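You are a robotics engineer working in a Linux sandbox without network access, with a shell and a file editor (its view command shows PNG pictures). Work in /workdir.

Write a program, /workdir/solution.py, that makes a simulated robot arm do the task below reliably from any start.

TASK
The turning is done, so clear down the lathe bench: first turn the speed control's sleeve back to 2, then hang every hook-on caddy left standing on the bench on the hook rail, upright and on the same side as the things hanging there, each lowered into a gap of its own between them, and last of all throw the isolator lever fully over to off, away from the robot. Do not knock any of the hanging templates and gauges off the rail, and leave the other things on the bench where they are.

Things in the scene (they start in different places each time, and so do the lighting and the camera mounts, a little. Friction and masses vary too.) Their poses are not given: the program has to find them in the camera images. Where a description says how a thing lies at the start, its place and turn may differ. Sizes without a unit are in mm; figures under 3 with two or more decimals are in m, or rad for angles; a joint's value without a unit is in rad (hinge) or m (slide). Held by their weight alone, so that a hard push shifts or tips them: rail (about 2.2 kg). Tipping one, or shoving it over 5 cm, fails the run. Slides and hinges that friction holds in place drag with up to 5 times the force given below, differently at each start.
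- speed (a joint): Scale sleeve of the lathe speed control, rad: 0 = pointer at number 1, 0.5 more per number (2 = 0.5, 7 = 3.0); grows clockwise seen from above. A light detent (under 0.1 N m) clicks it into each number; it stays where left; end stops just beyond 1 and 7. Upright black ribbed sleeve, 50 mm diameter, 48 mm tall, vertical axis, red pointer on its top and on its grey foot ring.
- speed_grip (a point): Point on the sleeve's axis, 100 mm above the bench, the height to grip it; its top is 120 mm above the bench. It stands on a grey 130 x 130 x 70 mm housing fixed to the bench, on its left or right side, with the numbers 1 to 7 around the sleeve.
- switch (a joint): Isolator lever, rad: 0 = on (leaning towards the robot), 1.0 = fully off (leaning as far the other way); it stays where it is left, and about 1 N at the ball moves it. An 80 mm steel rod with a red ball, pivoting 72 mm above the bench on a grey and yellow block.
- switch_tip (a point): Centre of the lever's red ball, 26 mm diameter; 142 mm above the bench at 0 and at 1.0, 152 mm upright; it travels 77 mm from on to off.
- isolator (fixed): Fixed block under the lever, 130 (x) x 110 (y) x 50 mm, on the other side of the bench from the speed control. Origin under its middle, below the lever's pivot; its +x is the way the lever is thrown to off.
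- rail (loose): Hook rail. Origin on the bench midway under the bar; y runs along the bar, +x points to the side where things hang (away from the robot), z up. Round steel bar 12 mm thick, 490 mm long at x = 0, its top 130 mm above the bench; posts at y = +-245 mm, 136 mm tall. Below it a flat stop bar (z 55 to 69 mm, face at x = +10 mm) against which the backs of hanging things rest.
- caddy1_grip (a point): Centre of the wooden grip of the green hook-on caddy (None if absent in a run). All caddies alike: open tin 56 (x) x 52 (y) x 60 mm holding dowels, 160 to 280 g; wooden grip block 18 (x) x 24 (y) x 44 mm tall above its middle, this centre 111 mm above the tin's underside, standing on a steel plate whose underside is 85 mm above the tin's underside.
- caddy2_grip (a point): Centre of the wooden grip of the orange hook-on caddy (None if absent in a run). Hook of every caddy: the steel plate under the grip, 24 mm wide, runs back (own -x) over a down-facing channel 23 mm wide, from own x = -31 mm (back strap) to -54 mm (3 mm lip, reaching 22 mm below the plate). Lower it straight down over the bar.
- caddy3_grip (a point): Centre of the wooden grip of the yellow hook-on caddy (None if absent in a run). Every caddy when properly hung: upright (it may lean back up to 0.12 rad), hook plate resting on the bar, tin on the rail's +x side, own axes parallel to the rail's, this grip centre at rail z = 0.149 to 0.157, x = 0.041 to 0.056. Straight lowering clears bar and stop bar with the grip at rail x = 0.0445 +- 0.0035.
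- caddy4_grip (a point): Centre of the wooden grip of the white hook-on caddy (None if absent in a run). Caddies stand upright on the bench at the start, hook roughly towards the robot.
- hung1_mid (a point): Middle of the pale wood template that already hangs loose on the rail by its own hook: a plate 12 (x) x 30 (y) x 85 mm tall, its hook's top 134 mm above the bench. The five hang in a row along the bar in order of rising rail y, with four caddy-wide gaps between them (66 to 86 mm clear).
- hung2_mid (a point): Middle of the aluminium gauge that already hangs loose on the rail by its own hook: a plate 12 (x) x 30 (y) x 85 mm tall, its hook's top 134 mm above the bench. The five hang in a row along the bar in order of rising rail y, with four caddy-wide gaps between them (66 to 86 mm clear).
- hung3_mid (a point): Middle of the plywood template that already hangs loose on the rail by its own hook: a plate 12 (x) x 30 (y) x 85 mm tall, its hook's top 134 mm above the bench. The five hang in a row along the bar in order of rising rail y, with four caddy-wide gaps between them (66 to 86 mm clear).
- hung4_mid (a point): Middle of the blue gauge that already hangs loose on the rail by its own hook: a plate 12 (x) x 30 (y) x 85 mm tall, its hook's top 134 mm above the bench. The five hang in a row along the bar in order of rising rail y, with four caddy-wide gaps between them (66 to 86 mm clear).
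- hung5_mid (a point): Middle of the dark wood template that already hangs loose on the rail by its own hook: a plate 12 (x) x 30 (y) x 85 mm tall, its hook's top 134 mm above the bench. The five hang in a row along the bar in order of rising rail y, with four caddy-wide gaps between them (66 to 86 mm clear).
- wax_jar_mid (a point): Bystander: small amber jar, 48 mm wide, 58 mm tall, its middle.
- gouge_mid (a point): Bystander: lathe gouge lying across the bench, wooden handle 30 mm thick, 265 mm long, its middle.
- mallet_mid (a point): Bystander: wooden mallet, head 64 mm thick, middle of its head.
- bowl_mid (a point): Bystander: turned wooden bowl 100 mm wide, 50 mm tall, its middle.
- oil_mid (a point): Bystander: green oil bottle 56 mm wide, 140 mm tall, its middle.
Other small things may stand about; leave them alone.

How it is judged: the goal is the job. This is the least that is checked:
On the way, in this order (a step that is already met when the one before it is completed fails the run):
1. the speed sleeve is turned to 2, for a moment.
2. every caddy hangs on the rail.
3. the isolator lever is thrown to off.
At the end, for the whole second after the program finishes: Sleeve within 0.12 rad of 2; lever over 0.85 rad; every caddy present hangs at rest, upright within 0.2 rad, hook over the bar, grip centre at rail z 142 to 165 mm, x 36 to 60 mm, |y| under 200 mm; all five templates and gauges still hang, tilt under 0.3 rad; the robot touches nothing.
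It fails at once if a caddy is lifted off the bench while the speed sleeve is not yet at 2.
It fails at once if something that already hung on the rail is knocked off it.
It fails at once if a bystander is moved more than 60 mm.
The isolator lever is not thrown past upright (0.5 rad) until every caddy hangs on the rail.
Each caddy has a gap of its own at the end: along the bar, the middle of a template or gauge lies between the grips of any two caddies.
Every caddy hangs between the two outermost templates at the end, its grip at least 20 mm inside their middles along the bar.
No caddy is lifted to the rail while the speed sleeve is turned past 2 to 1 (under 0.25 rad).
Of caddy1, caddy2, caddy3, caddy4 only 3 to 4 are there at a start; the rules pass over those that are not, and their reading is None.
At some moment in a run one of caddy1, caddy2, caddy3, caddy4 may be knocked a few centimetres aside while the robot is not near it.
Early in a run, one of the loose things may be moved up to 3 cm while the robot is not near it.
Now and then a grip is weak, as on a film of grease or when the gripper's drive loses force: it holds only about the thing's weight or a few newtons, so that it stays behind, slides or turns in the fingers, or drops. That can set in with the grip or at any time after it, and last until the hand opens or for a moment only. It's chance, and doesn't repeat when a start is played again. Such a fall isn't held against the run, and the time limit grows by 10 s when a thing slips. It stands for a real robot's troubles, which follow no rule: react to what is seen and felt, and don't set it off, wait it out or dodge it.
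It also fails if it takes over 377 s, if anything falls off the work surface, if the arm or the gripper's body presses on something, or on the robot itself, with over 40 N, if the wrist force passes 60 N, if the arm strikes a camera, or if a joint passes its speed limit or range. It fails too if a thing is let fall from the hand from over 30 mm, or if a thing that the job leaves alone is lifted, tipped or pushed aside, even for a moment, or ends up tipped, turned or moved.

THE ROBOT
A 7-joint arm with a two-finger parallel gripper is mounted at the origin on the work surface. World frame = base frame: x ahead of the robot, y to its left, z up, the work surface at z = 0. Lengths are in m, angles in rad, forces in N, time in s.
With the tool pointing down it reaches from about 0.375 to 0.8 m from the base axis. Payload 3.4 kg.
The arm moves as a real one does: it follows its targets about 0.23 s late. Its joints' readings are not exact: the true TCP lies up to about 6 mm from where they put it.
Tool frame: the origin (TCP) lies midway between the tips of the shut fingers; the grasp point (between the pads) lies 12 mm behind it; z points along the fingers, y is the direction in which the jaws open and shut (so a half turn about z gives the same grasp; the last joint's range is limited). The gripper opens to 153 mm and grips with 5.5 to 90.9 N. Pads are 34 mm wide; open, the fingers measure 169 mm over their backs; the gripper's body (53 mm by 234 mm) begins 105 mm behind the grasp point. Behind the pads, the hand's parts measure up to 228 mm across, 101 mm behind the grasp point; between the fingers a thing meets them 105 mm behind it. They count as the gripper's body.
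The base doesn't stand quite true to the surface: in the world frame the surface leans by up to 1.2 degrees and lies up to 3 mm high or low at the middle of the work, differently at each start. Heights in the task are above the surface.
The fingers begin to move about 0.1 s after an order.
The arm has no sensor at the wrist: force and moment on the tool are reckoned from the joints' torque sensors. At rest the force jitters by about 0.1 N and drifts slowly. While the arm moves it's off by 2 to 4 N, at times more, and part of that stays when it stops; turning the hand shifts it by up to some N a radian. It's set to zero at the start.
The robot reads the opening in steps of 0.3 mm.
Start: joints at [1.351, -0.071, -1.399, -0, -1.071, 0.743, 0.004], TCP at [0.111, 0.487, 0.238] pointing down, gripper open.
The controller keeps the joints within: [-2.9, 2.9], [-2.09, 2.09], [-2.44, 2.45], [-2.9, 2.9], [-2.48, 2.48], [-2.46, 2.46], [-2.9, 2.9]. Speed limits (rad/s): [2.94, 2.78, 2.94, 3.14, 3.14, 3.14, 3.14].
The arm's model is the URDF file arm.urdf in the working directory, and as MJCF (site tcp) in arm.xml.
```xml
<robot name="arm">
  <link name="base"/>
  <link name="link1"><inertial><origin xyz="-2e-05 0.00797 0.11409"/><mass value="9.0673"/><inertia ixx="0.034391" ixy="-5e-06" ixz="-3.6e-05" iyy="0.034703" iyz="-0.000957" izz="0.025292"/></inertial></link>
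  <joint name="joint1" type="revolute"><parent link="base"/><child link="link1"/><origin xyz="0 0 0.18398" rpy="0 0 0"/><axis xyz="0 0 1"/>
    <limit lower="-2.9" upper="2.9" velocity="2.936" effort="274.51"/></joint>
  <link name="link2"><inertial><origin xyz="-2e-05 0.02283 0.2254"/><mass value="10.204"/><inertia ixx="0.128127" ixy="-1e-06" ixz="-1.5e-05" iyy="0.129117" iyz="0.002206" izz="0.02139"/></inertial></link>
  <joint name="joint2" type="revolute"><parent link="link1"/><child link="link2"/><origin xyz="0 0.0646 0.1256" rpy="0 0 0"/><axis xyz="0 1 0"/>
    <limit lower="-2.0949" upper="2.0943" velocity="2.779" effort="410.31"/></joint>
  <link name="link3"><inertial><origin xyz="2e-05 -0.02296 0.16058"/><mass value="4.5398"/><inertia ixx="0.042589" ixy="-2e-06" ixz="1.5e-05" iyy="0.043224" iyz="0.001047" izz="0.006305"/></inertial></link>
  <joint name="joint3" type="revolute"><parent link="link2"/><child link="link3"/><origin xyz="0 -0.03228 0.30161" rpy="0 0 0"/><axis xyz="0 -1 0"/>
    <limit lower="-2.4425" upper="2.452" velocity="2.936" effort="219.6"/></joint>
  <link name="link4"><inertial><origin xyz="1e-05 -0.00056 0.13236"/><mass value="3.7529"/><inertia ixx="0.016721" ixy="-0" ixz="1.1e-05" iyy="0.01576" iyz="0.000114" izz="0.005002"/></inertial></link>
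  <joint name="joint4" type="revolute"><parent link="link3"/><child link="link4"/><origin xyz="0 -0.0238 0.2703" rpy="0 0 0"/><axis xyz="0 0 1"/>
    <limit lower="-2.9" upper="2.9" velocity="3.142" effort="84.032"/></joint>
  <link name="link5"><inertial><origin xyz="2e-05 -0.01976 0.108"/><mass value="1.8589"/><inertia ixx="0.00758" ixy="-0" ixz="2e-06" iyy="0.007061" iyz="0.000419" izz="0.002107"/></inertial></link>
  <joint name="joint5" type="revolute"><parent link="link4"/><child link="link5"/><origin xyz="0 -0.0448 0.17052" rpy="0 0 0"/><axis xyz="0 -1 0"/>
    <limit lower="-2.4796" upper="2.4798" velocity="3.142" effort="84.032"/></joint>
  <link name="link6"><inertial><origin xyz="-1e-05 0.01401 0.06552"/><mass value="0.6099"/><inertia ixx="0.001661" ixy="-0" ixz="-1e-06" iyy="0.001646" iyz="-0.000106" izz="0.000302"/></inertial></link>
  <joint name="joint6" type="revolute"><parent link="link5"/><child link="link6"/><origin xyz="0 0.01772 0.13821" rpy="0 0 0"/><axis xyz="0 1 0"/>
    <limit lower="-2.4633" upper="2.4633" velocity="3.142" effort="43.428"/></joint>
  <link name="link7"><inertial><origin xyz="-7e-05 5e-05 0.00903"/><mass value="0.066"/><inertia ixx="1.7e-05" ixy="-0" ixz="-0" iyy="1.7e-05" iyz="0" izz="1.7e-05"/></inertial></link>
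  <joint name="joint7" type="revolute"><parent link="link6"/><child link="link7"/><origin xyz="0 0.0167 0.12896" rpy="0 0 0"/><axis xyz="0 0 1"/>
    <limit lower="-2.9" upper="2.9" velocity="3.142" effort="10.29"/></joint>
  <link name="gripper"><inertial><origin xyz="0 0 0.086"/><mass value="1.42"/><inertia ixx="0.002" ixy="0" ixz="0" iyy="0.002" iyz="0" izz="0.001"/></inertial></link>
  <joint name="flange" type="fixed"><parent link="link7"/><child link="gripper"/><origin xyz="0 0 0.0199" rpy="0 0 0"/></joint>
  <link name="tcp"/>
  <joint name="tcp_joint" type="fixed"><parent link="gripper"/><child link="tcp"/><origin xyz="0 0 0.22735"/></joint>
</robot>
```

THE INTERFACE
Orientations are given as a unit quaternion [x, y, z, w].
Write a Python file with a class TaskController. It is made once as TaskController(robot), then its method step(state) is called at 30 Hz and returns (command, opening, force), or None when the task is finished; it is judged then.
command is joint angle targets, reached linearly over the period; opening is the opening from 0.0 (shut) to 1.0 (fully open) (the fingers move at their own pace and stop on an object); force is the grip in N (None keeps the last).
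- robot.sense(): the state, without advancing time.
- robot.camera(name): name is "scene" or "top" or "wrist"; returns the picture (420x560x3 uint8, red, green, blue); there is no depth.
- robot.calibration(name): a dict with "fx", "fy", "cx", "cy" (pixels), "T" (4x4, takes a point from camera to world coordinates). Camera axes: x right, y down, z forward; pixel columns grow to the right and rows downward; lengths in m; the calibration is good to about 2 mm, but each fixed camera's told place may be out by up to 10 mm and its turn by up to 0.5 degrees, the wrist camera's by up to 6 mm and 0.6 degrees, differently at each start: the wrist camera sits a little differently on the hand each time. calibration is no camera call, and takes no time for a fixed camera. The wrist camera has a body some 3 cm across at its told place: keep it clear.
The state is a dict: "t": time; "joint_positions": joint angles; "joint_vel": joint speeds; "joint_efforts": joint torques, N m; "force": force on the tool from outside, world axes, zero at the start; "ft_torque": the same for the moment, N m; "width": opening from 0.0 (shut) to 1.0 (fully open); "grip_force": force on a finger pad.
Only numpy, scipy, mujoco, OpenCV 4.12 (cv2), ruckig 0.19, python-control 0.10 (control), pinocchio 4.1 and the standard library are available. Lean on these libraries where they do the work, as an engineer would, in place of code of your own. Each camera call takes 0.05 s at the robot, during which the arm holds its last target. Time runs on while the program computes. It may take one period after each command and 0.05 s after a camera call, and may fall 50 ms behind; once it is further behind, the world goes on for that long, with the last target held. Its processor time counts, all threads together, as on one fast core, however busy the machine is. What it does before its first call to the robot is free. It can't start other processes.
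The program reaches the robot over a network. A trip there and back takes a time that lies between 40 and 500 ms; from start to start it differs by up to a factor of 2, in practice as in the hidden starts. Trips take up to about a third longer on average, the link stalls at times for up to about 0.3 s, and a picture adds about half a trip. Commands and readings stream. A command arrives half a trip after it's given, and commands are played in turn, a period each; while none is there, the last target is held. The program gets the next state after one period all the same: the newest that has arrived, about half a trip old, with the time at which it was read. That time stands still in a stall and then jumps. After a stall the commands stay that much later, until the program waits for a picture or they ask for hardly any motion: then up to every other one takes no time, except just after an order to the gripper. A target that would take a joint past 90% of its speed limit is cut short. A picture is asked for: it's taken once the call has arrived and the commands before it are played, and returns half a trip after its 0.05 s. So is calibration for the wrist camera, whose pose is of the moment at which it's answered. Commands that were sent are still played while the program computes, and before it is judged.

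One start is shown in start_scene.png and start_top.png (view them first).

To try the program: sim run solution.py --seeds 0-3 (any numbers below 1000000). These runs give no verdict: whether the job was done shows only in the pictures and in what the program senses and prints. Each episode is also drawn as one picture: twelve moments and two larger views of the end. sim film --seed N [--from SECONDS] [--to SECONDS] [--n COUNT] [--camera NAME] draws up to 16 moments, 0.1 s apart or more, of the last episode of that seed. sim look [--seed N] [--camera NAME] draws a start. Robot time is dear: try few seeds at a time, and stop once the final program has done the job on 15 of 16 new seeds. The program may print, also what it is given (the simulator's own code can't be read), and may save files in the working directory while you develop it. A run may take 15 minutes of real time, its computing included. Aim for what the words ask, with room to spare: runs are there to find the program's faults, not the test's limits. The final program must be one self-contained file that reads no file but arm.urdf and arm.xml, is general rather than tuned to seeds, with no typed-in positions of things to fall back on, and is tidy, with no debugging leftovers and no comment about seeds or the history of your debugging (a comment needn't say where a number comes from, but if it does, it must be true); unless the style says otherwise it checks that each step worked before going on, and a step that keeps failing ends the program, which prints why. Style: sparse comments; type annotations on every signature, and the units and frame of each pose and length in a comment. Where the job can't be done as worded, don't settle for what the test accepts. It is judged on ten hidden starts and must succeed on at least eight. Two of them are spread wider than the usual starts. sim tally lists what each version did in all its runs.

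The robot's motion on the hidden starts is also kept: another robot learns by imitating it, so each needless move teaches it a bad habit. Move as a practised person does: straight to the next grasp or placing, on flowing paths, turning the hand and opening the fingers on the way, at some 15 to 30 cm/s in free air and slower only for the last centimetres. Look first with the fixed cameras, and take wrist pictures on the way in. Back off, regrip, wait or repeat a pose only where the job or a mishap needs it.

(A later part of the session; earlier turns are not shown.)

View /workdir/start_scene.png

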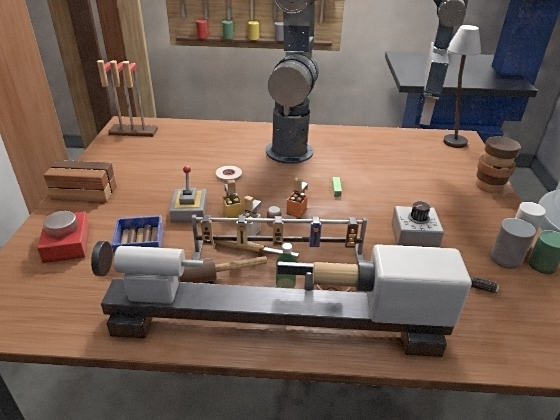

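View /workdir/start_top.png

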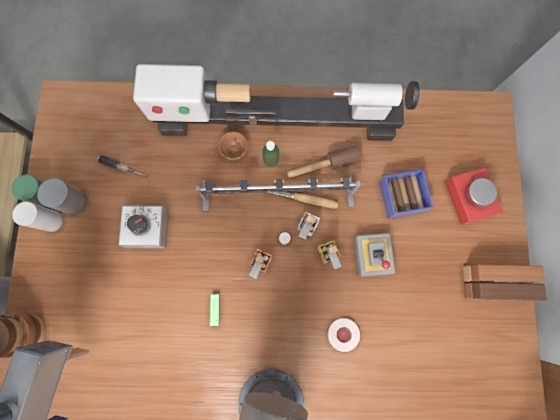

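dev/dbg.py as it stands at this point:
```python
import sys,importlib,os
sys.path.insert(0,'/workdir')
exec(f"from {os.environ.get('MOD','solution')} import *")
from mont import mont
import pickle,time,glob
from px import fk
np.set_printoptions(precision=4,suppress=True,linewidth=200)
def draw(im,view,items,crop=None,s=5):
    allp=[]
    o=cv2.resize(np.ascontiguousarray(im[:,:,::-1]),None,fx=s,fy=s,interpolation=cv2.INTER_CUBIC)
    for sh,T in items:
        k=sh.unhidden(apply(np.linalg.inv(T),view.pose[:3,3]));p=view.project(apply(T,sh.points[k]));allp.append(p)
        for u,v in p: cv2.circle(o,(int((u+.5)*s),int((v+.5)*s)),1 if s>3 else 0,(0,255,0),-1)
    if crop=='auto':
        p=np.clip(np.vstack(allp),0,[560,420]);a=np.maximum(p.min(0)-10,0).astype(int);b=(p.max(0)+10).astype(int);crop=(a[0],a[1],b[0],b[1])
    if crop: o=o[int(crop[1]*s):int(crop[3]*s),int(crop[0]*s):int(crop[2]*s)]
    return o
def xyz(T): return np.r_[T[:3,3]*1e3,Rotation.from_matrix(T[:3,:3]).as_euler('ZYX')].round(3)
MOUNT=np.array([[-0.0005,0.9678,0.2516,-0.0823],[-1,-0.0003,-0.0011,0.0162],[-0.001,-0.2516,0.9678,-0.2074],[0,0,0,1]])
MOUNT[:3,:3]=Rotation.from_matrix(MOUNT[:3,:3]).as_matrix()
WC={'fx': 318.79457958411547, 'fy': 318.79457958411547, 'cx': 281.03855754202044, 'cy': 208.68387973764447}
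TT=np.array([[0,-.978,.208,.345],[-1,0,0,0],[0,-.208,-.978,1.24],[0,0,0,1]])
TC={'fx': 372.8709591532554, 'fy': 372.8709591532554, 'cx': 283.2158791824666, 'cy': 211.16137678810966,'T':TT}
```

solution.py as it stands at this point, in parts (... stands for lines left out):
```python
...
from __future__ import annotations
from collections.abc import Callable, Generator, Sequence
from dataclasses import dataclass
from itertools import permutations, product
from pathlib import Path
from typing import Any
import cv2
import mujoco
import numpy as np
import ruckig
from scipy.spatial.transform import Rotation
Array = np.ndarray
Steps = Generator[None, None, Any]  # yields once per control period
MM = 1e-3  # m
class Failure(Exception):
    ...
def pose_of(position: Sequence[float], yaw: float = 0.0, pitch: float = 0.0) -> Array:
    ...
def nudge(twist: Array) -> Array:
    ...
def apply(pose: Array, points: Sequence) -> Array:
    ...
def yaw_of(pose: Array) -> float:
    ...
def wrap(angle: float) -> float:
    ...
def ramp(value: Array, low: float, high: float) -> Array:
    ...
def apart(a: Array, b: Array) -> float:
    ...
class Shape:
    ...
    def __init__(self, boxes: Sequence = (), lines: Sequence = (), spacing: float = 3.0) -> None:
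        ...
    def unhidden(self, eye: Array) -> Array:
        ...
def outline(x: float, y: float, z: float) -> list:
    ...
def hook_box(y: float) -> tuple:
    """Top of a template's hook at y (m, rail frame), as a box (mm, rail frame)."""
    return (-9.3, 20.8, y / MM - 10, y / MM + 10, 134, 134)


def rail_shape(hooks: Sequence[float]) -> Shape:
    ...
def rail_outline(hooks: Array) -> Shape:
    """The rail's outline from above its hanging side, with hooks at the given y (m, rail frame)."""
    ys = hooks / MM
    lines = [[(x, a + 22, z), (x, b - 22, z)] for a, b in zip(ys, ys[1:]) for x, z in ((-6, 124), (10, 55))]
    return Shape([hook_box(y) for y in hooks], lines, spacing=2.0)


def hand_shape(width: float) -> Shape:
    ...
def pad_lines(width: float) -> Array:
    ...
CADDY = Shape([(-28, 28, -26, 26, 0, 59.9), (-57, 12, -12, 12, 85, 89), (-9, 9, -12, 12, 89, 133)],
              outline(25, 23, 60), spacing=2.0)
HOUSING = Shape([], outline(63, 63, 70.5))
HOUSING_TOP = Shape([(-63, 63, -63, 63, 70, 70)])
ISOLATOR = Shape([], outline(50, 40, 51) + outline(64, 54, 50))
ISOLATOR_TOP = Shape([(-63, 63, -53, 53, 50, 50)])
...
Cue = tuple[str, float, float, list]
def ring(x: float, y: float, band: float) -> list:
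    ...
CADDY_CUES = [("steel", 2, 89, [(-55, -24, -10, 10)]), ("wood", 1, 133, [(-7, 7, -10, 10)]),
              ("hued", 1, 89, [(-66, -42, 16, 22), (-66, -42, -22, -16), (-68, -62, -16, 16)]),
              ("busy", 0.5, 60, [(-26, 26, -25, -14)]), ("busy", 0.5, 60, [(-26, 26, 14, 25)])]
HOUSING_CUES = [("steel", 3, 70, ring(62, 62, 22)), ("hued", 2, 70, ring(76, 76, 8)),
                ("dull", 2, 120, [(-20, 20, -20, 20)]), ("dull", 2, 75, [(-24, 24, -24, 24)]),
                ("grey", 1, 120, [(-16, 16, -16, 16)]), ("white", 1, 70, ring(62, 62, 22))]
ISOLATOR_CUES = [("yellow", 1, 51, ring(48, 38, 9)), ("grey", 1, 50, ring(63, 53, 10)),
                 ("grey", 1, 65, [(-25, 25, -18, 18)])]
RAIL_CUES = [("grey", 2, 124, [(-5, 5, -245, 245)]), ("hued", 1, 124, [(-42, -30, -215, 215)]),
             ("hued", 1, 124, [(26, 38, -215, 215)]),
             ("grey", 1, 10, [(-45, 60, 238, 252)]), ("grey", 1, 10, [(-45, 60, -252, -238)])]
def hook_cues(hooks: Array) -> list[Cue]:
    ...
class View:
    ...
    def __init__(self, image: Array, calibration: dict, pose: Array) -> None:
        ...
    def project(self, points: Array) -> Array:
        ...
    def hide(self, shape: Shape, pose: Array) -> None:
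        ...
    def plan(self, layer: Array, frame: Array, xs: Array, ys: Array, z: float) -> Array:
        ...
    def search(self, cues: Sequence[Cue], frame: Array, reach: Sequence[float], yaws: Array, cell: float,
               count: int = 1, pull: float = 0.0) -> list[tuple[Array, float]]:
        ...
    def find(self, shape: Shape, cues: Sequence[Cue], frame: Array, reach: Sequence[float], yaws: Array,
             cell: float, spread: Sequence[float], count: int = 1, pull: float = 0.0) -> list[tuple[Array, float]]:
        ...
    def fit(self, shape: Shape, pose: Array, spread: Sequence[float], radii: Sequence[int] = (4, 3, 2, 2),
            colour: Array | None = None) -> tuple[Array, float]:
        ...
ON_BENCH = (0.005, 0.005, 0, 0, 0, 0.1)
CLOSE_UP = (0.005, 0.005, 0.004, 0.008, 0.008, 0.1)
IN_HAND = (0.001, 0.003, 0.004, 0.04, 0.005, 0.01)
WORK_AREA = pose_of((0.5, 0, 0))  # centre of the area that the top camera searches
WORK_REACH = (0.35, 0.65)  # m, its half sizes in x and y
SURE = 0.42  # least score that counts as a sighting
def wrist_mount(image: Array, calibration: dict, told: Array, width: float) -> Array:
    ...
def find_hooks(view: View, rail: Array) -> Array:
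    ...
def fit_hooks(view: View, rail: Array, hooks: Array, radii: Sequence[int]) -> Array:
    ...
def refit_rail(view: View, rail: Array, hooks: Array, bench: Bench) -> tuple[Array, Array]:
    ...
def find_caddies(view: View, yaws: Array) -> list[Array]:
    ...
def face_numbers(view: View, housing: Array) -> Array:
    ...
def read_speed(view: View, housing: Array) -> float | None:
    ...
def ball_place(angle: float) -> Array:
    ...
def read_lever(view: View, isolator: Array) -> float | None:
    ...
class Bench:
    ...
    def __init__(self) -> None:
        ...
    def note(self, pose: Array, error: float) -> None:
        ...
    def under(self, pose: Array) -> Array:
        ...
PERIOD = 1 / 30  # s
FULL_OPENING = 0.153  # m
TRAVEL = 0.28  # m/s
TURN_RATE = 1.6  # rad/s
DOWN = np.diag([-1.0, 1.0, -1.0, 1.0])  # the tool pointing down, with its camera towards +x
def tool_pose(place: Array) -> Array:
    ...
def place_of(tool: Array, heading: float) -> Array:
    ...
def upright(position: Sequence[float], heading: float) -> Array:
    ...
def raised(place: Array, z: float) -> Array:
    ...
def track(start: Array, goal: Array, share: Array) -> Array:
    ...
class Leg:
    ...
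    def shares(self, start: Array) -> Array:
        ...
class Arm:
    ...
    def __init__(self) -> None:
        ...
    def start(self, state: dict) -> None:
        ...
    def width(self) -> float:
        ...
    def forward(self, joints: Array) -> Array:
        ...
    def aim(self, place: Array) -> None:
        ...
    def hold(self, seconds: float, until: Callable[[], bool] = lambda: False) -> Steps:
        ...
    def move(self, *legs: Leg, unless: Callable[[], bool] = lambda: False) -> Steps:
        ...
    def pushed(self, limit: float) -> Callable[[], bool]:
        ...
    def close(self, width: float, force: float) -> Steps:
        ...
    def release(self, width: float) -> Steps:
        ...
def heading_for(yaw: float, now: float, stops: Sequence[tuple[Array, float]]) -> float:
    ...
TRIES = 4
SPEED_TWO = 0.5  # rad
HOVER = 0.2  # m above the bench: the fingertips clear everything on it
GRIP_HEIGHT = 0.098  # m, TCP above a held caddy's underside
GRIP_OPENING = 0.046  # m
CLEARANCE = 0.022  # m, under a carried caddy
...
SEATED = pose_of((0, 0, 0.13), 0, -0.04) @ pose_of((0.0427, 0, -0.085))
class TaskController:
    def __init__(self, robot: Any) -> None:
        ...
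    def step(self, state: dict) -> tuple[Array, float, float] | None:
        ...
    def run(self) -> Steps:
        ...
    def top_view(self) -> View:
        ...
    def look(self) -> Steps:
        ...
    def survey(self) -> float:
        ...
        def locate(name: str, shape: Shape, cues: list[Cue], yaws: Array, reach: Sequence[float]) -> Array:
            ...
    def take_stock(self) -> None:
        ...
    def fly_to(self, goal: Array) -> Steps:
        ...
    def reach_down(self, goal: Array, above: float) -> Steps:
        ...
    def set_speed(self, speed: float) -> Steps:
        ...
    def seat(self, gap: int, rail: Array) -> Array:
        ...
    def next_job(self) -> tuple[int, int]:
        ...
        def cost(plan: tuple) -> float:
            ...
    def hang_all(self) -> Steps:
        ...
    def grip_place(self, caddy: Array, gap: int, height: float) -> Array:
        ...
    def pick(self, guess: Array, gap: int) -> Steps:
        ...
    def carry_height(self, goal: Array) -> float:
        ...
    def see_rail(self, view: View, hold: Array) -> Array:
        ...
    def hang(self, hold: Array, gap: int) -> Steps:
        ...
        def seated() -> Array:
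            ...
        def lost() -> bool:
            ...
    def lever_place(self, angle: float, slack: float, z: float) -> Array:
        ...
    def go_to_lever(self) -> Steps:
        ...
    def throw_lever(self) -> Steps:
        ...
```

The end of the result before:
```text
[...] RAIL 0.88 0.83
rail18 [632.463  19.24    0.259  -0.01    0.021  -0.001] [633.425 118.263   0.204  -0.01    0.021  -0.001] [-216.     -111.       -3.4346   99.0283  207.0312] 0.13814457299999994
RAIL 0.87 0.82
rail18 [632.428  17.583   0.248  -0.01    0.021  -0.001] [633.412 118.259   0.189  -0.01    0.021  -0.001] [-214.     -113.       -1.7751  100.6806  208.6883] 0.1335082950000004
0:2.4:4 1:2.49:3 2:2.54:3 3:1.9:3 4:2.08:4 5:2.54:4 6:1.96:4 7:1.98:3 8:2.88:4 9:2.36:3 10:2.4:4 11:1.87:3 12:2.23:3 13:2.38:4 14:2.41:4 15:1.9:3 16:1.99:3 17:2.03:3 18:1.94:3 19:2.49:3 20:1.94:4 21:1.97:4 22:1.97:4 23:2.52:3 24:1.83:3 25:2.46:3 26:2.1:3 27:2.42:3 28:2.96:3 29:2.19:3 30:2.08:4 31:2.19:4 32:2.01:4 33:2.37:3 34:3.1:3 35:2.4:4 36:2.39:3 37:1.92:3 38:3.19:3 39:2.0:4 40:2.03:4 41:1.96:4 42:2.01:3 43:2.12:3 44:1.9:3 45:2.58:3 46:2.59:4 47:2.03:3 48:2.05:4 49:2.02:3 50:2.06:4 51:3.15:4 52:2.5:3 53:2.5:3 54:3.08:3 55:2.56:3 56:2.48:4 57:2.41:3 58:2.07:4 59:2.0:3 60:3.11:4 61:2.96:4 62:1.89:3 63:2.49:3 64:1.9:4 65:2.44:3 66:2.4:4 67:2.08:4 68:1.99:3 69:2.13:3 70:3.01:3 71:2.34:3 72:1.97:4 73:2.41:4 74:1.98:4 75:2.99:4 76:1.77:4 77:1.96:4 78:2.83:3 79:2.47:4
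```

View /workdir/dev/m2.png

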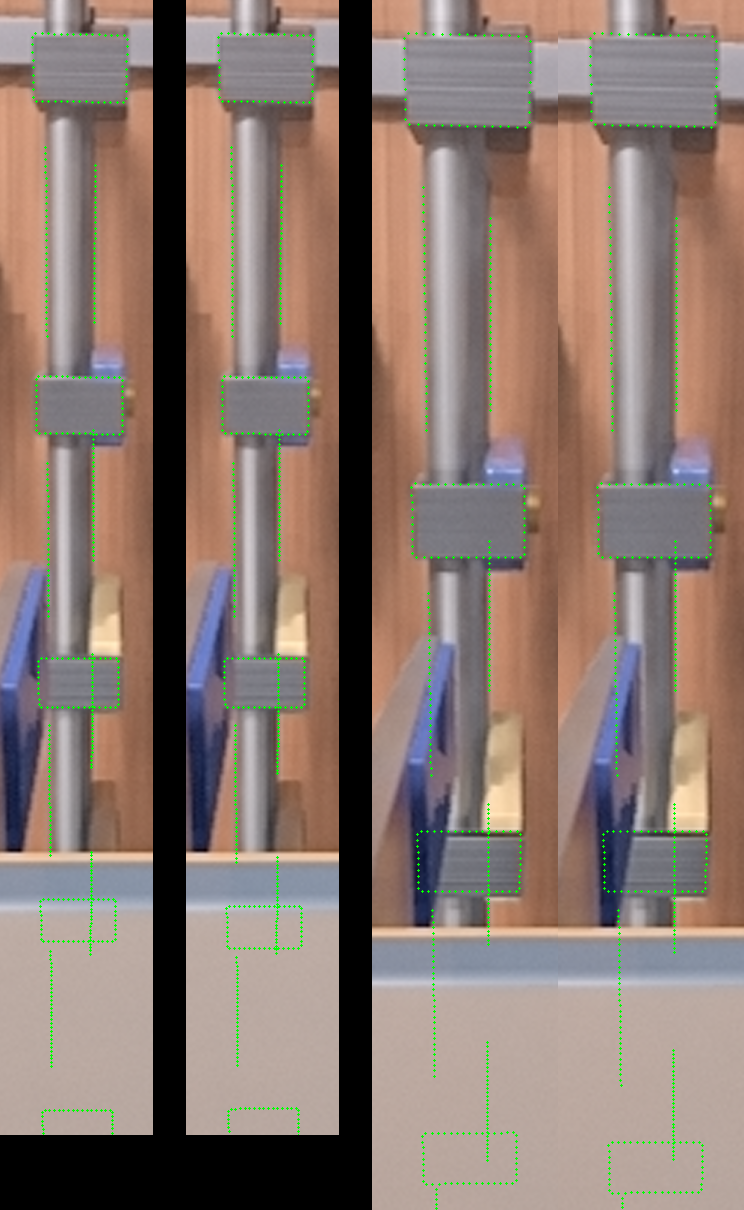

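```bash
cd /workdir; sed -i 's/((-6, 124), (10, 55))/((-5.5, 124), (10, 55))/; s/(-9.3, 20.8, y/(-9.2, 21, y/' solution.py; cat > dev/wrap.py <<'E'
import sys,pickle,time,os,numpy as np,cv2
sys.path.insert(0,'/workdir')
import solution as S
from scipy.spatial.transform import Rotation
np.set_printoptions(precision=3,suppress=True,linewidth=200)
EXTRA=True
def xyz(T): return np.r_[(T[:3,3]*1e3).round(1),Rotation.from_matrix(T[:3,:3]).as_euler('ZYX')].round(3)
class Rob:
    def __init__(s,r,c): s.r=r;s.c=c
    def camera(s,n):
        im=s.r.camera(n);c=s.c
        c.pics.append(dict(cam=n,im=im,q=c.arm.joints.copy(),t=c.arm.state['t'],w=c.arm.width,tag=c.tag,rail=c.rail.copy(),hooks=c.hooks.copy(),filled=set(c.filled),mount=c.mount.copy(),i=len(c.log)));return im
    def calibration(s,n): k=s.r.calibration(n);s.c.cal[n]=k;return k
class TaskController(S.TaskController):
    def __init__(s,robot):
        s.pics=[];s.log=[];s.cal={};s.tag='start';s.notes=[];super().__init__(Rob(robot,s))
        rel=s.arm.release
        def release(w):
            if EXTRA and s.tag=='hang':
                s.tag='seated';yield from s.look();s.tag='hang'
            yield from rel(w)
        s.arm.release=release
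    def say(s,*a): print(f"{s.arm.state['t']:.1f}",*a)
    def set_speed(s,sp):
        s.tag='speed';yield from super().set_speed(sp);s.say('speed',round(sp,2),xyz(s.housing),s.top_error[:2,3])
    def pick(s,g,gap):
        s.tag='pick';h=yield from super().pick(g,gap);s.say('pick',xyz(g),'->',None if h is None else xyz(S.tool_pose(s.arm.place)@h),round(s.arm.width*1e3,1));return h
    def hang(s,h,gap):
        s.tag='hang';r=yield from super().hang(h,gap);s.say('hang',gap,r);return r
    def see_rail(s,v,h):
        s.pics[-1]['hold0']=h;r=super().see_rail(v,h);s.pics[-1].update(hold=r,rail1=s.rail.copy(),hooks1=s.hooks.copy());s.say(' inhand',xyz(np.linalg.inv(h)@r),'rail',xyz(s.rail),(s.hooks*1e3).round(1));return r
    def take_stock(s):
        s.tag='stock';super().take_stock();s.say('stock',s.filled,[xyz(p) for p in s.standing]);s.tag='lever'
    def step(s,st):
        try: r=super().step(st)
        except Exception:
            import traceback;print(traceback.format_exc());r=None
        s.log.append(dict(st,qc=s.arm.joints.copy(),op=s.arm.opening,tag=s.tag,place=s.arm.place.copy()))
        if r is None:
            top=[p['im'] for p in s.pics if p['cam']=='top'][0];name=f'/workdir/dev/data/run_{time.time_ns()%10**13//1000}.pkl'
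            pickle.dump(dict(log=s.log,pics=s.pics,cal=s.cal,iso=s.isolator,housing=s.housing),open(name,'wb'));print(name)
        return r
E
sim run dev/wrap.py --seeds 1
```

```text
seed 1: ran (51.34 s, 1.27 s of it while the program computed)
  peaks (forces smoothed over 0.04 s; joint_speed as a share of its limit): {'wrist_N': 23.59, 'joint_speed': 0.5}
  printed:
    12.7 speed 2.41 [ 480.3   -416.4     -5.3      0.291    0.007   -0.   ] [-0.001 -0.023]
    16.9 pick [ 346.4   -306.7     -0.      -0.706    0.      -0.   ] -> [ 348.    -301.      -0.3     -0.713    0.       0.   ] 17.9
    RAIL 0.82 0.86
    20.2  inhand [-0.3   -0.1    1.7    0.    -0.001 -0.016] rail [636.3    18.     -1.8    -0.007   0.01    0.   ] [-216.7 -111.5   -5.5   99.5  208.5]
    23.4 hang 0 True
    27.4 pick [549.3   -49.9    -0.     -0.206   0.      0.   ] -> [555.2   -47.5    -2.2    -0.223   0.      0.   ] 17.9
    RAIL 0.88 0.83
    30.0  inhand [-0.4   -1.     0.8    0.004  0.    -0.017] rail [634.8    18.9    -1.1    -0.008   0.013  -0.   ] [-216.7 -111.5   -5.5   99.7  208.6]
    33.1 hang 2 True
    37.0 pick [553.3   152.3    -0.     -0.245   0.      0.   ] -> [561.5   156.     -1.2    -0.249   0.      0.   ] 17.9
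    RAIL 0.75 0.83
    39.4  inhand [-0.3   -1.4    0.3    0.002 -0.    -0.015] rail [634.     18.4    -0.2    -0.018   0.006  -0.   ] [-216.7 -111.5   -5.5   99.7  208.4]
    42.5 hang 3 True
    44.8 stock {0, 2, 3} []
    Done: speed at 2, caddies hung, isolator off.
    /workdir/dev/data/run_9936121832.pkl
seed 1 drawn, picture: /workdir/pics/film_4_1.png
1 run
```

View /workdir/pics/film_4_1.png

```bash
cd /workdir/dev; cat > show.py <<'E'
from dbg import *
import matplotlib; matplotlib.use('Agg'); import matplotlib.pyplot as plt
f=sys.argv[1] if len(sys.argv)>1 else sorted(glob.glob('data/run_*'))[-1]
d=pickle.load(open(f,'rb'));log=d['log'];out=[]
for p in d['pics']:
    im=p['im'];o=cv2.resize(im[:,:,::-1],None,fx=2,fy=2,interpolation=cv2.INTER_CUBIC)
    if 'hold' in p:
        T=fk(p['q']);v=View(im,WC,T@p['mount']);o=draw(im,v,[(CADDY,T@p['hold']),(rail_outline(p['hooks1']),p['rail1'])],None,2)
    o=o[140:680,330:850].copy() if p['cam']=='wrist' else o[260:700,300:820].copy();cv2.putText(o,f"{p['tag']} {p['t']:.1f}",(5,20),0,.7,(255,255,255),2);out.append(o)
mont(out[2:],5,'m1.png')
t=np.array([l['t'] for l in log]);f,a=plt.subplots(4,1,figsize=(20,13),sharex=True)
pm=np.array([fk(l['joint_positions'])[:3,3] for l in log]);pc=np.array([l['place'][:3] for l in log])
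a[0].plot(t,pm[:,2],t,pc[:,2],':');a[1].plot(t,[l['force'] for l in log]);a[2].plot(t,[l['width']*153 for l in log],t,[l['grip_force'] for l in log]);a[2].set_ylim(0,85)
a[3].plot(t[3:],np.linalg.norm(pm[3:]-pm[:-3],axis=1)/np.maximum(t[3:]-t[:-3],1e-2),'.-')
for x in a:x.grid()
if len(sys.argv)>2:a[0].set_xlim(float(sys.argv[2]),float(sys.argv[3]))
plt.tight_layout();plt.savefig('m2.png',dpi=90)
E
python show.py
```

View /workdir/dev/m1.png

View /workdir/dev/m2.png

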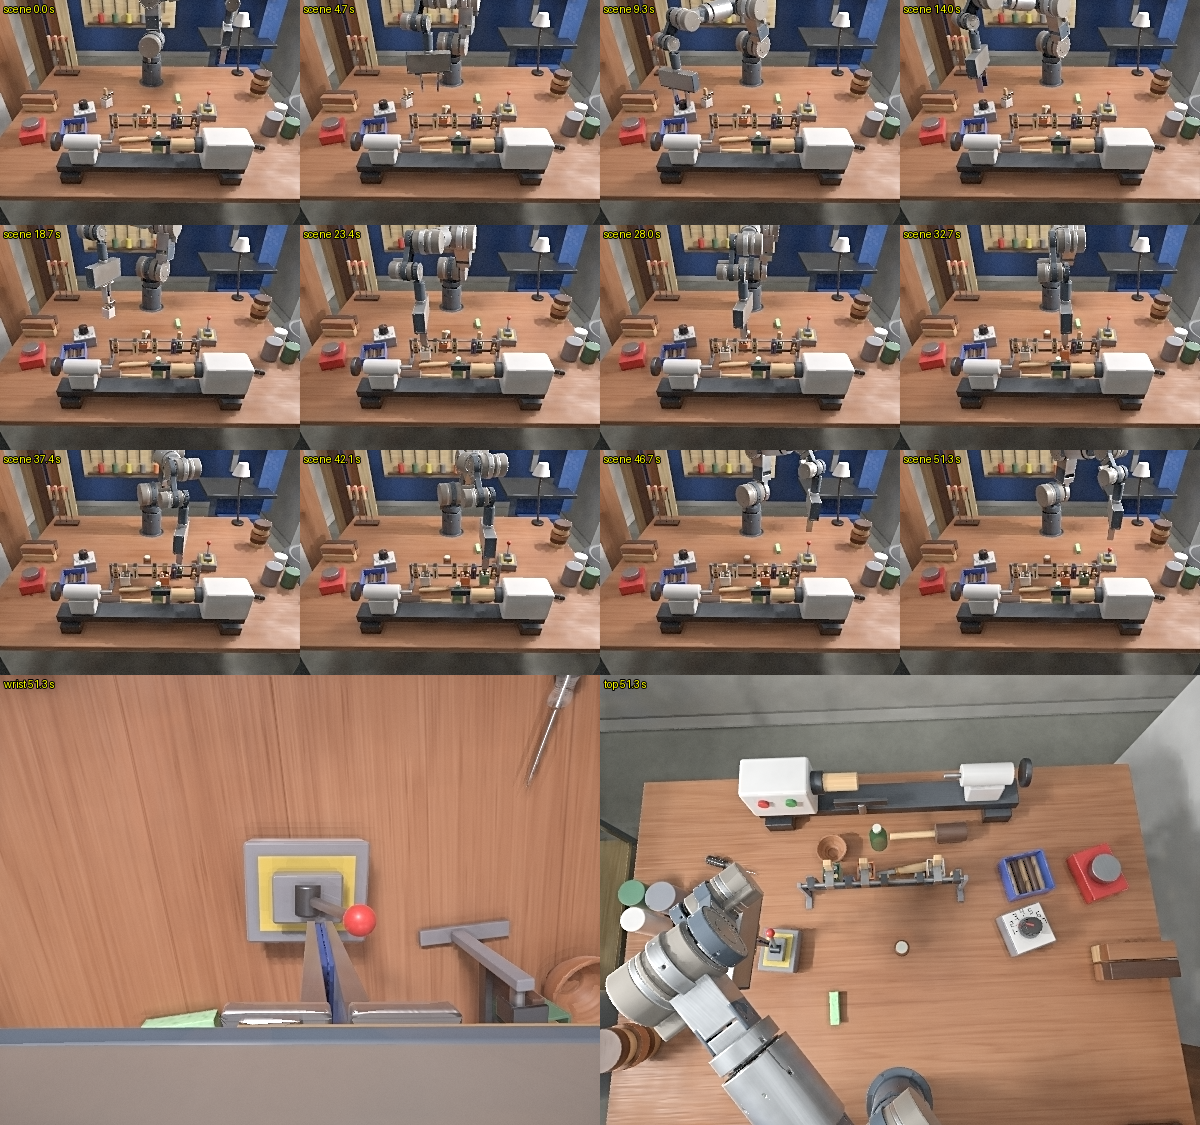

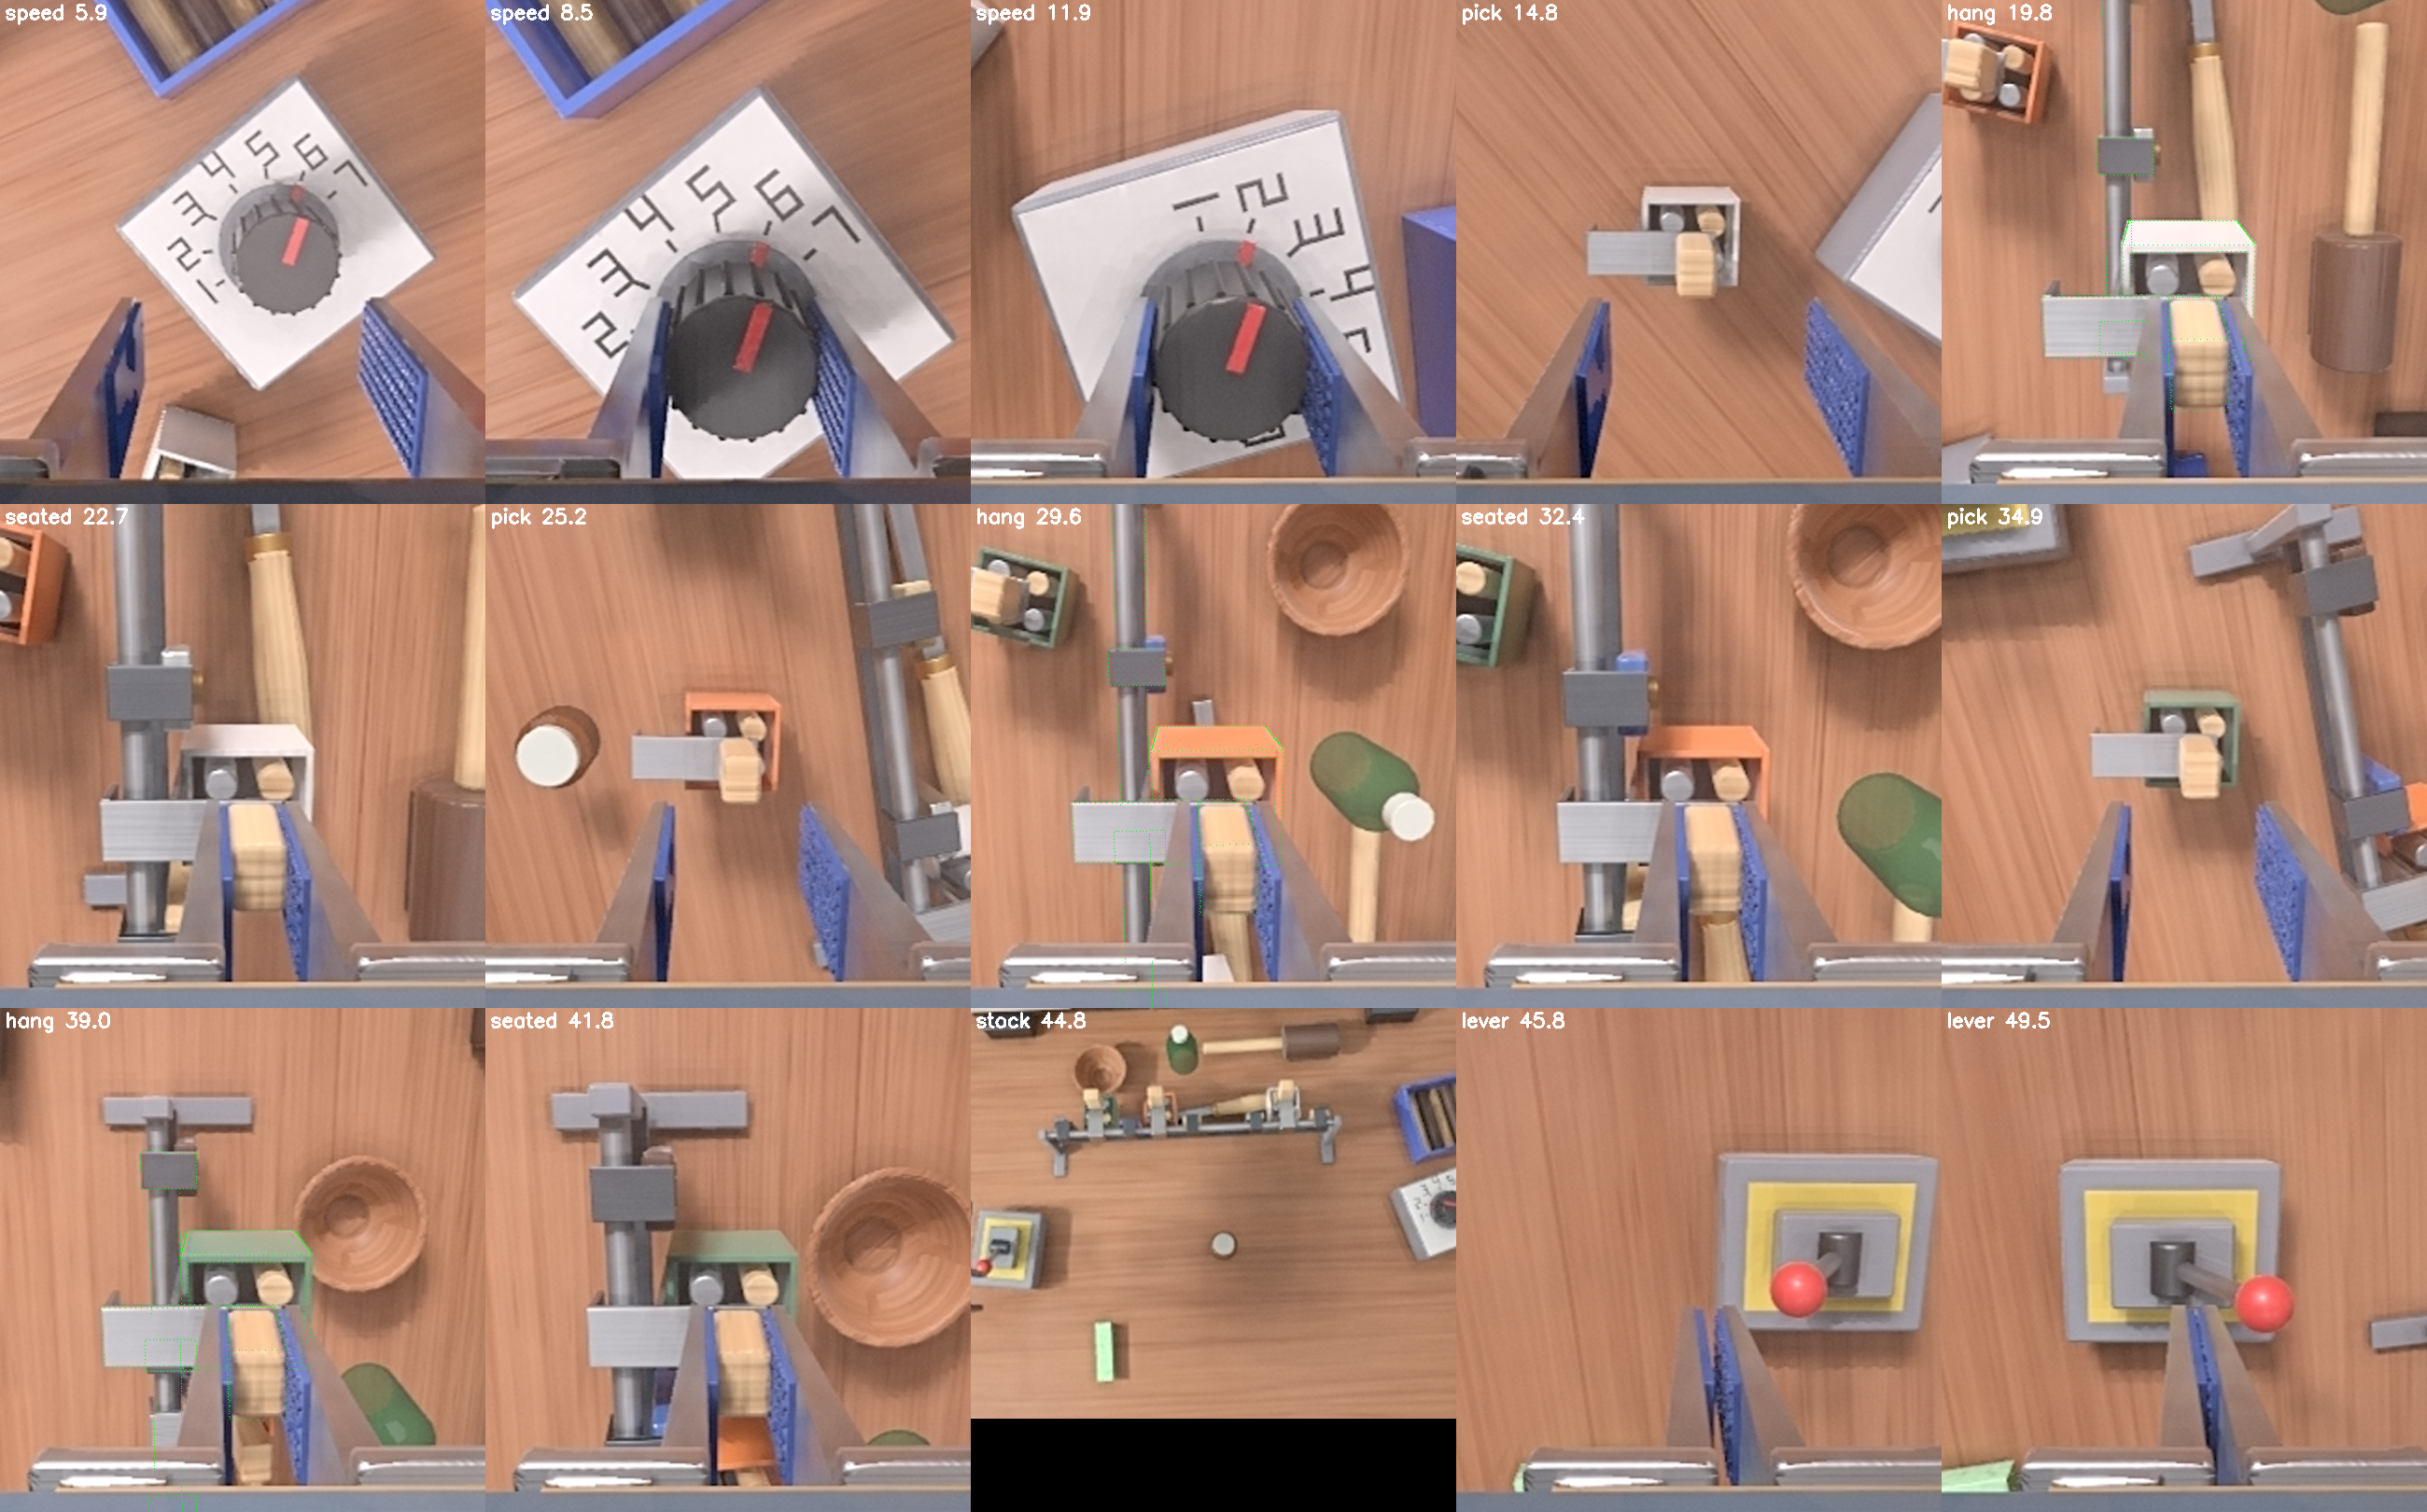

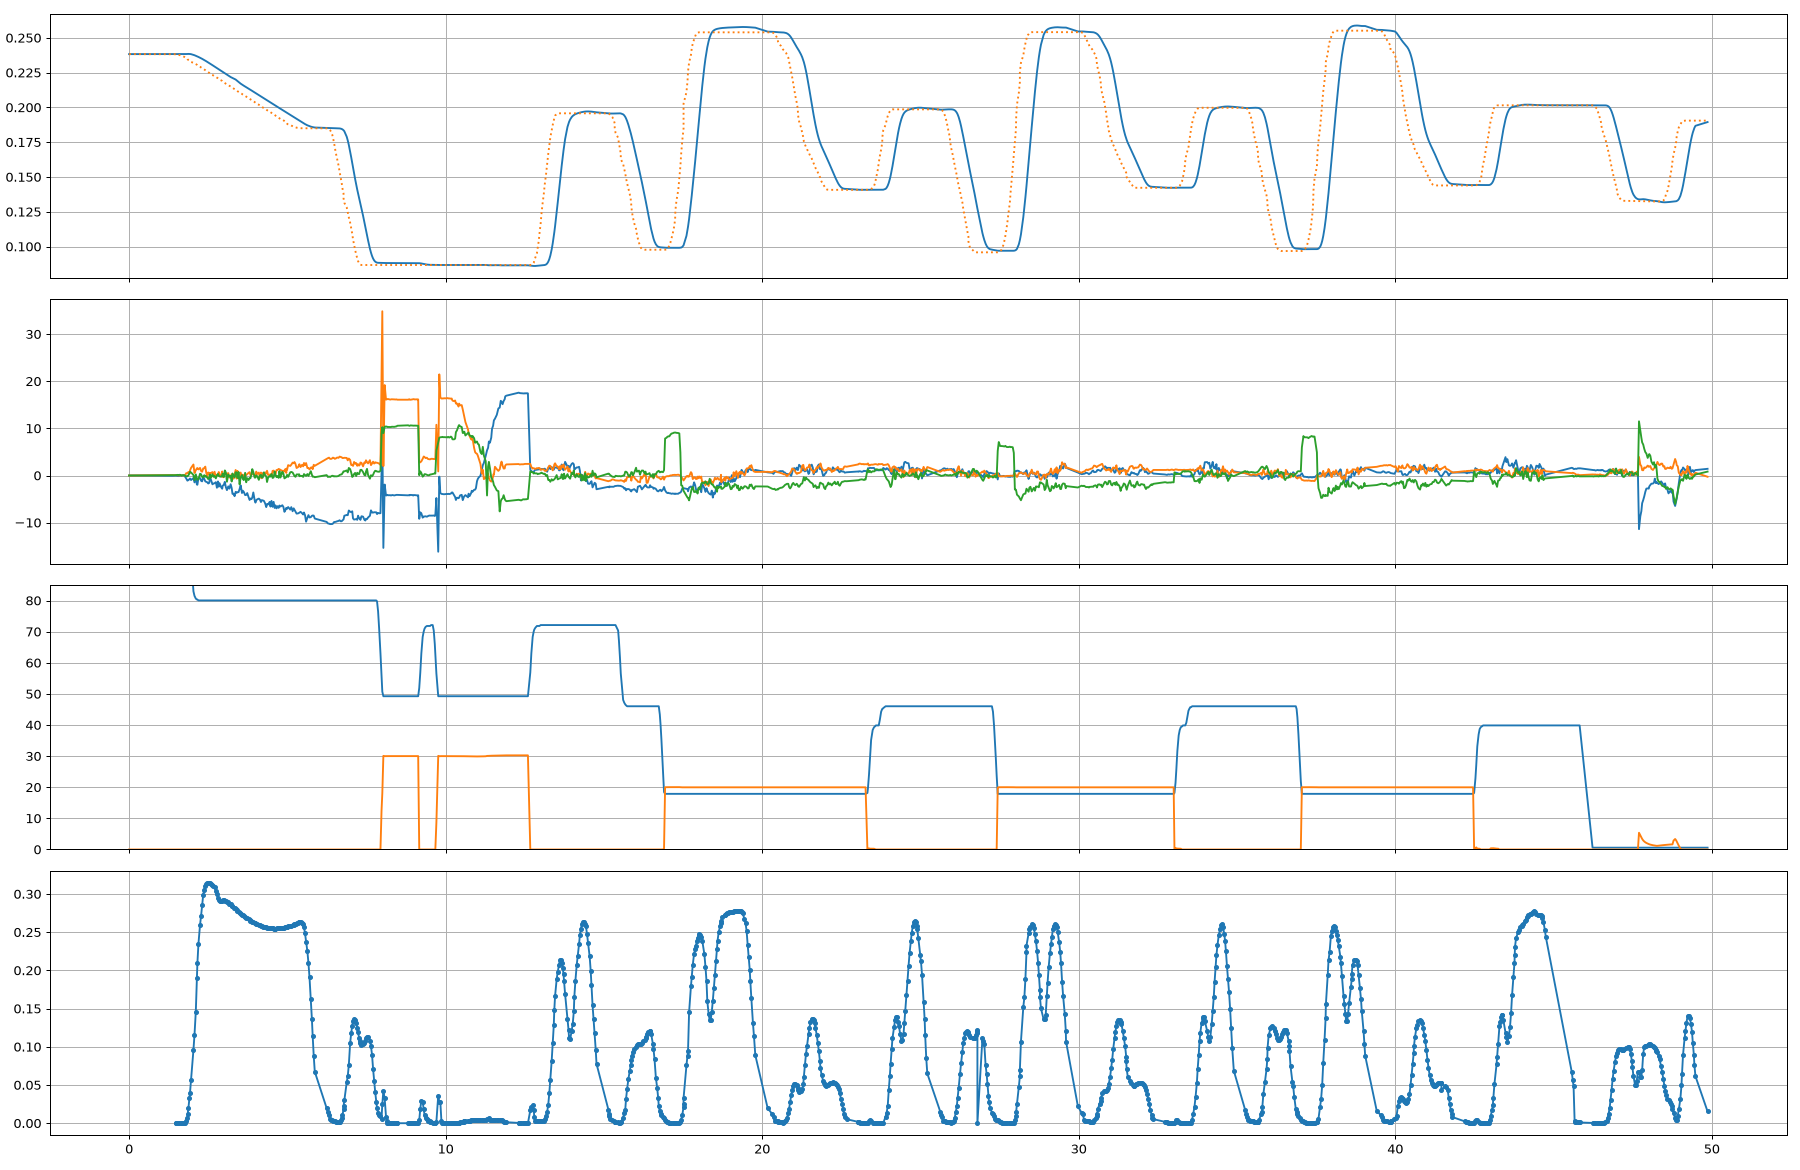

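```bash
cd /workdir/dev; cat > a9.py <<'E'
from dbg import *
for f in (sys.argv[1:] or sorted(glob.glob('data/run_*'))[-1:]):
  d=pickle.load(open(f,'rb'));log=d['log']
  for k,p in enumerate(d['pics']):
    if p['cam']!='wrist' or k<2: continue
    i=p['i'];T=fk(p['q']);e=lambda j:((fk(log[j]['joint_positions'])[:3,3]-T[:3,3])*1e3).round(1)
    print(p['tag'],round(p['t'],2),round(log[i]['t'],2),round(log[i+1]['t'],2),e(i-1),e(i),e(i+1),e(i+2))
    Tm=fk(log[i+1]['joint_positions']);v=View(p['im'],WC,Tm@p['mount']);v.hide(hand_shape(p['w']),Tm)
    if p['tag']=='speed':
        h,s=v.find(HOUSING,HOUSING_CUES,d['housing'],(.02,.02),np.zeros(1),.002,CLOSE_UP)[0];print('    ',xyz(h),s,apply(h,(0,0,.1))*1e3,read_speed(v,h))
    if p['tag'] in('hang','seated'):
        hold=p.get('hold0',None) if p['tag']=='hang' else hold
        c,s=v.fit(CADDY,Tm@hold,IN_HAND,(5,3,2,2));v.hide(CADDY,c);b=Bench();b.note(p['rail'],.001);r,h=refit_rail(v,p['rail'],p['hooks'],b)
        print('    ',xyz(np.linalg.inv(hold)@np.linalg.inv(Tm)@c),round(s,2),'bar',apply(r,(0,0,.13))*1e3,'hook in rail',apply(np.linalg.inv(r)@c,(-.0427,0,.085))*1e3,(h[1:]+h[:-1])*500)
E
python a9.py | grep -v RAIL
```

```text
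speed 5.87 5.87 6.24 [1.  7.3 0.7] [0.6 5.7 0.5] [0.2 1.2 0.2] [0.2 0.9 0.2]
     [ 480.167 -415.332   -5.339    0.293    0.013   -0.   ] 0.9486855258656212 [ 481.3754 -414.9372   94.6527] 2.488506192526506
speed 8.47 8.47 8.82 [1.9 3.  1.4] [1.9 3.  1.4] [1.9 3.  1.4] [1.9 3.  1.4]
     [ 481.008 -412.906   -2.634    0.296    0.011   -0.001] 0.9080658927144819 [ 482.0064 -412.4752   97.3605] 2.5077346216444827
speed 11.92 11.92 12.31 [ 3.9 -1.  -0.2] [ 3.9 -1.  -0.2] [ 4.1 -1.  -0.2] [ 4.1 -1.  -0.2]
     [ 483.19  -413.439   -2.853    0.301    0.007   -0.005] 0.7280143192758339 [ 483.697  -412.7771   97.1431] 0.5093409125974027
pick 14.77 14.77 15.14 [ 4.7 -3.7  0.8] [ 3.5 -2.7  0.7] [ 0.5 -0.6 -0. ] [ 0.4 -0.5 -0.1]
hang 19.78 19.78 20.18 [-5.5 -4.   3.4] [-3.1 -2.8  3.3] [-0.9 -0.5  0.5] [-0.4 -0.3  0.4]
     [-0.271 -0.126  1.726  0.    -0.001 -0.016] 0.7 bar [637.0046  17.0846 130.2548] hook in rail [ -10.98   -166.8671  241.0598] [-163.8003  -58.175    47.0488  154.0161]
seated 22.67 22.67 23.03 [-0.1  0.2  0.7] [0.1 0.1 0.7] [ 0.1 -0.   0.1] [ 0.  -0.   0.1]
     [-0.329  0.111  2.386 -0.001 -0.001 -0.014] 0.73 bar [636.4407  17.6823 128.3747] hook in rail [   1.4284 -163.6487  130.5844] [-164.5938  -57.7657   47.2887  154.0161]
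pick 25.22 25.22 25.62 [ 4.4 -3.5  0.8] [ 3.  -2.5  0.7] [ 0.5 -0.6 -0.2] [ 0.4 -0.5 -0.2]
hang 29.6 29.6 29.98 [-4.5 -5.3  3.3] [-4.1 -4.9  3.3] [-0.9 -0.9  0.5] [-0.4 -0.6  0.5]
     [-0.41  -1.033  0.829  0.004  0.    -0.017] 0.66 bar [635.4556  18.297  127.9146] hook in rail [ -0.7139  46.1051 243.2426] [-164.0876  -58.5099   46.897   154.0273]
seated 32.36 32.36 32.73 [-0.1  0.1  0.7] [0.1 0.1 0.7] [0.1 0.1 0.1] [0.  0.1 0.1]
     [-0.458 -0.98   1.066  0.003 -0.    -0.017] 0.66 bar [635.2551  18.0487 129.0437] hook in rail [  1.2308  48.0736 130.2418] [-164.0876  -58.4842   47.1829  154.5979]
pick 34.9 34.9 35.26 [ 5.  -3.8  0.7] [ 3.2 -2.3  0.6] [ 0.8 -0.7 -0.2] [ 0.6 -0.6 -0.2]
hang 39.05 39.05 39.42 [-5.1  0.7  3.4] [-3.6  0.9  3.3] [-1.   0.1  0.6] [-0.4  0.   0.6]
     [-0.309 -1.401  0.307  0.002 -0.    -0.015] 0.67 bar [631.724   18.6879 129.5631] hook in rail [ -0.3837 154.2914 242.3638] [-164.0876  -58.5099   47.0786  154.0287]
seated 41.81 41.81 42.19 [-0.2 -0.   1.1] [-0.1  0.   1. ] [0.1 0.1 0.4] [0.1 0.1 0.4]
     [-0.307 -1.659  0.414  0.006  0.    -0.022] 0.65 bar [633.1023  20.0559 130.1625] hook in rail [  1.8013 152.6647 130.1072] [-164.0876  -58.5099   46.4175  153.2666]
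lever 45.83 45.83 46.23 [ 0.1 -0.1  0. ] [ 0.1 -0.1  0. ] [0. 0. 0.] [ 0. -0.  0.]
Traceback (most recent call last):
  File "/workdir/dev/a9.py", line 7, in <module>
    print(p['tag'],round(p['t'],2),round(log[i]['t'],2),round(log[i+1]['t'],2),e(i-1),e(i),e(i+1),e(i+2))
                                                                                                  ~^^^^^
  File "/workdir/dev/a9.py", line 6, in <lambda>
    i=p['i'];T=fk(p['q']);e=lambda j:((fk(log[j]['joint_positions'])[:3,3]-T[:3,3])*1e3).round(1)
                                          ~~~^^^
IndexError: list index out of range
```

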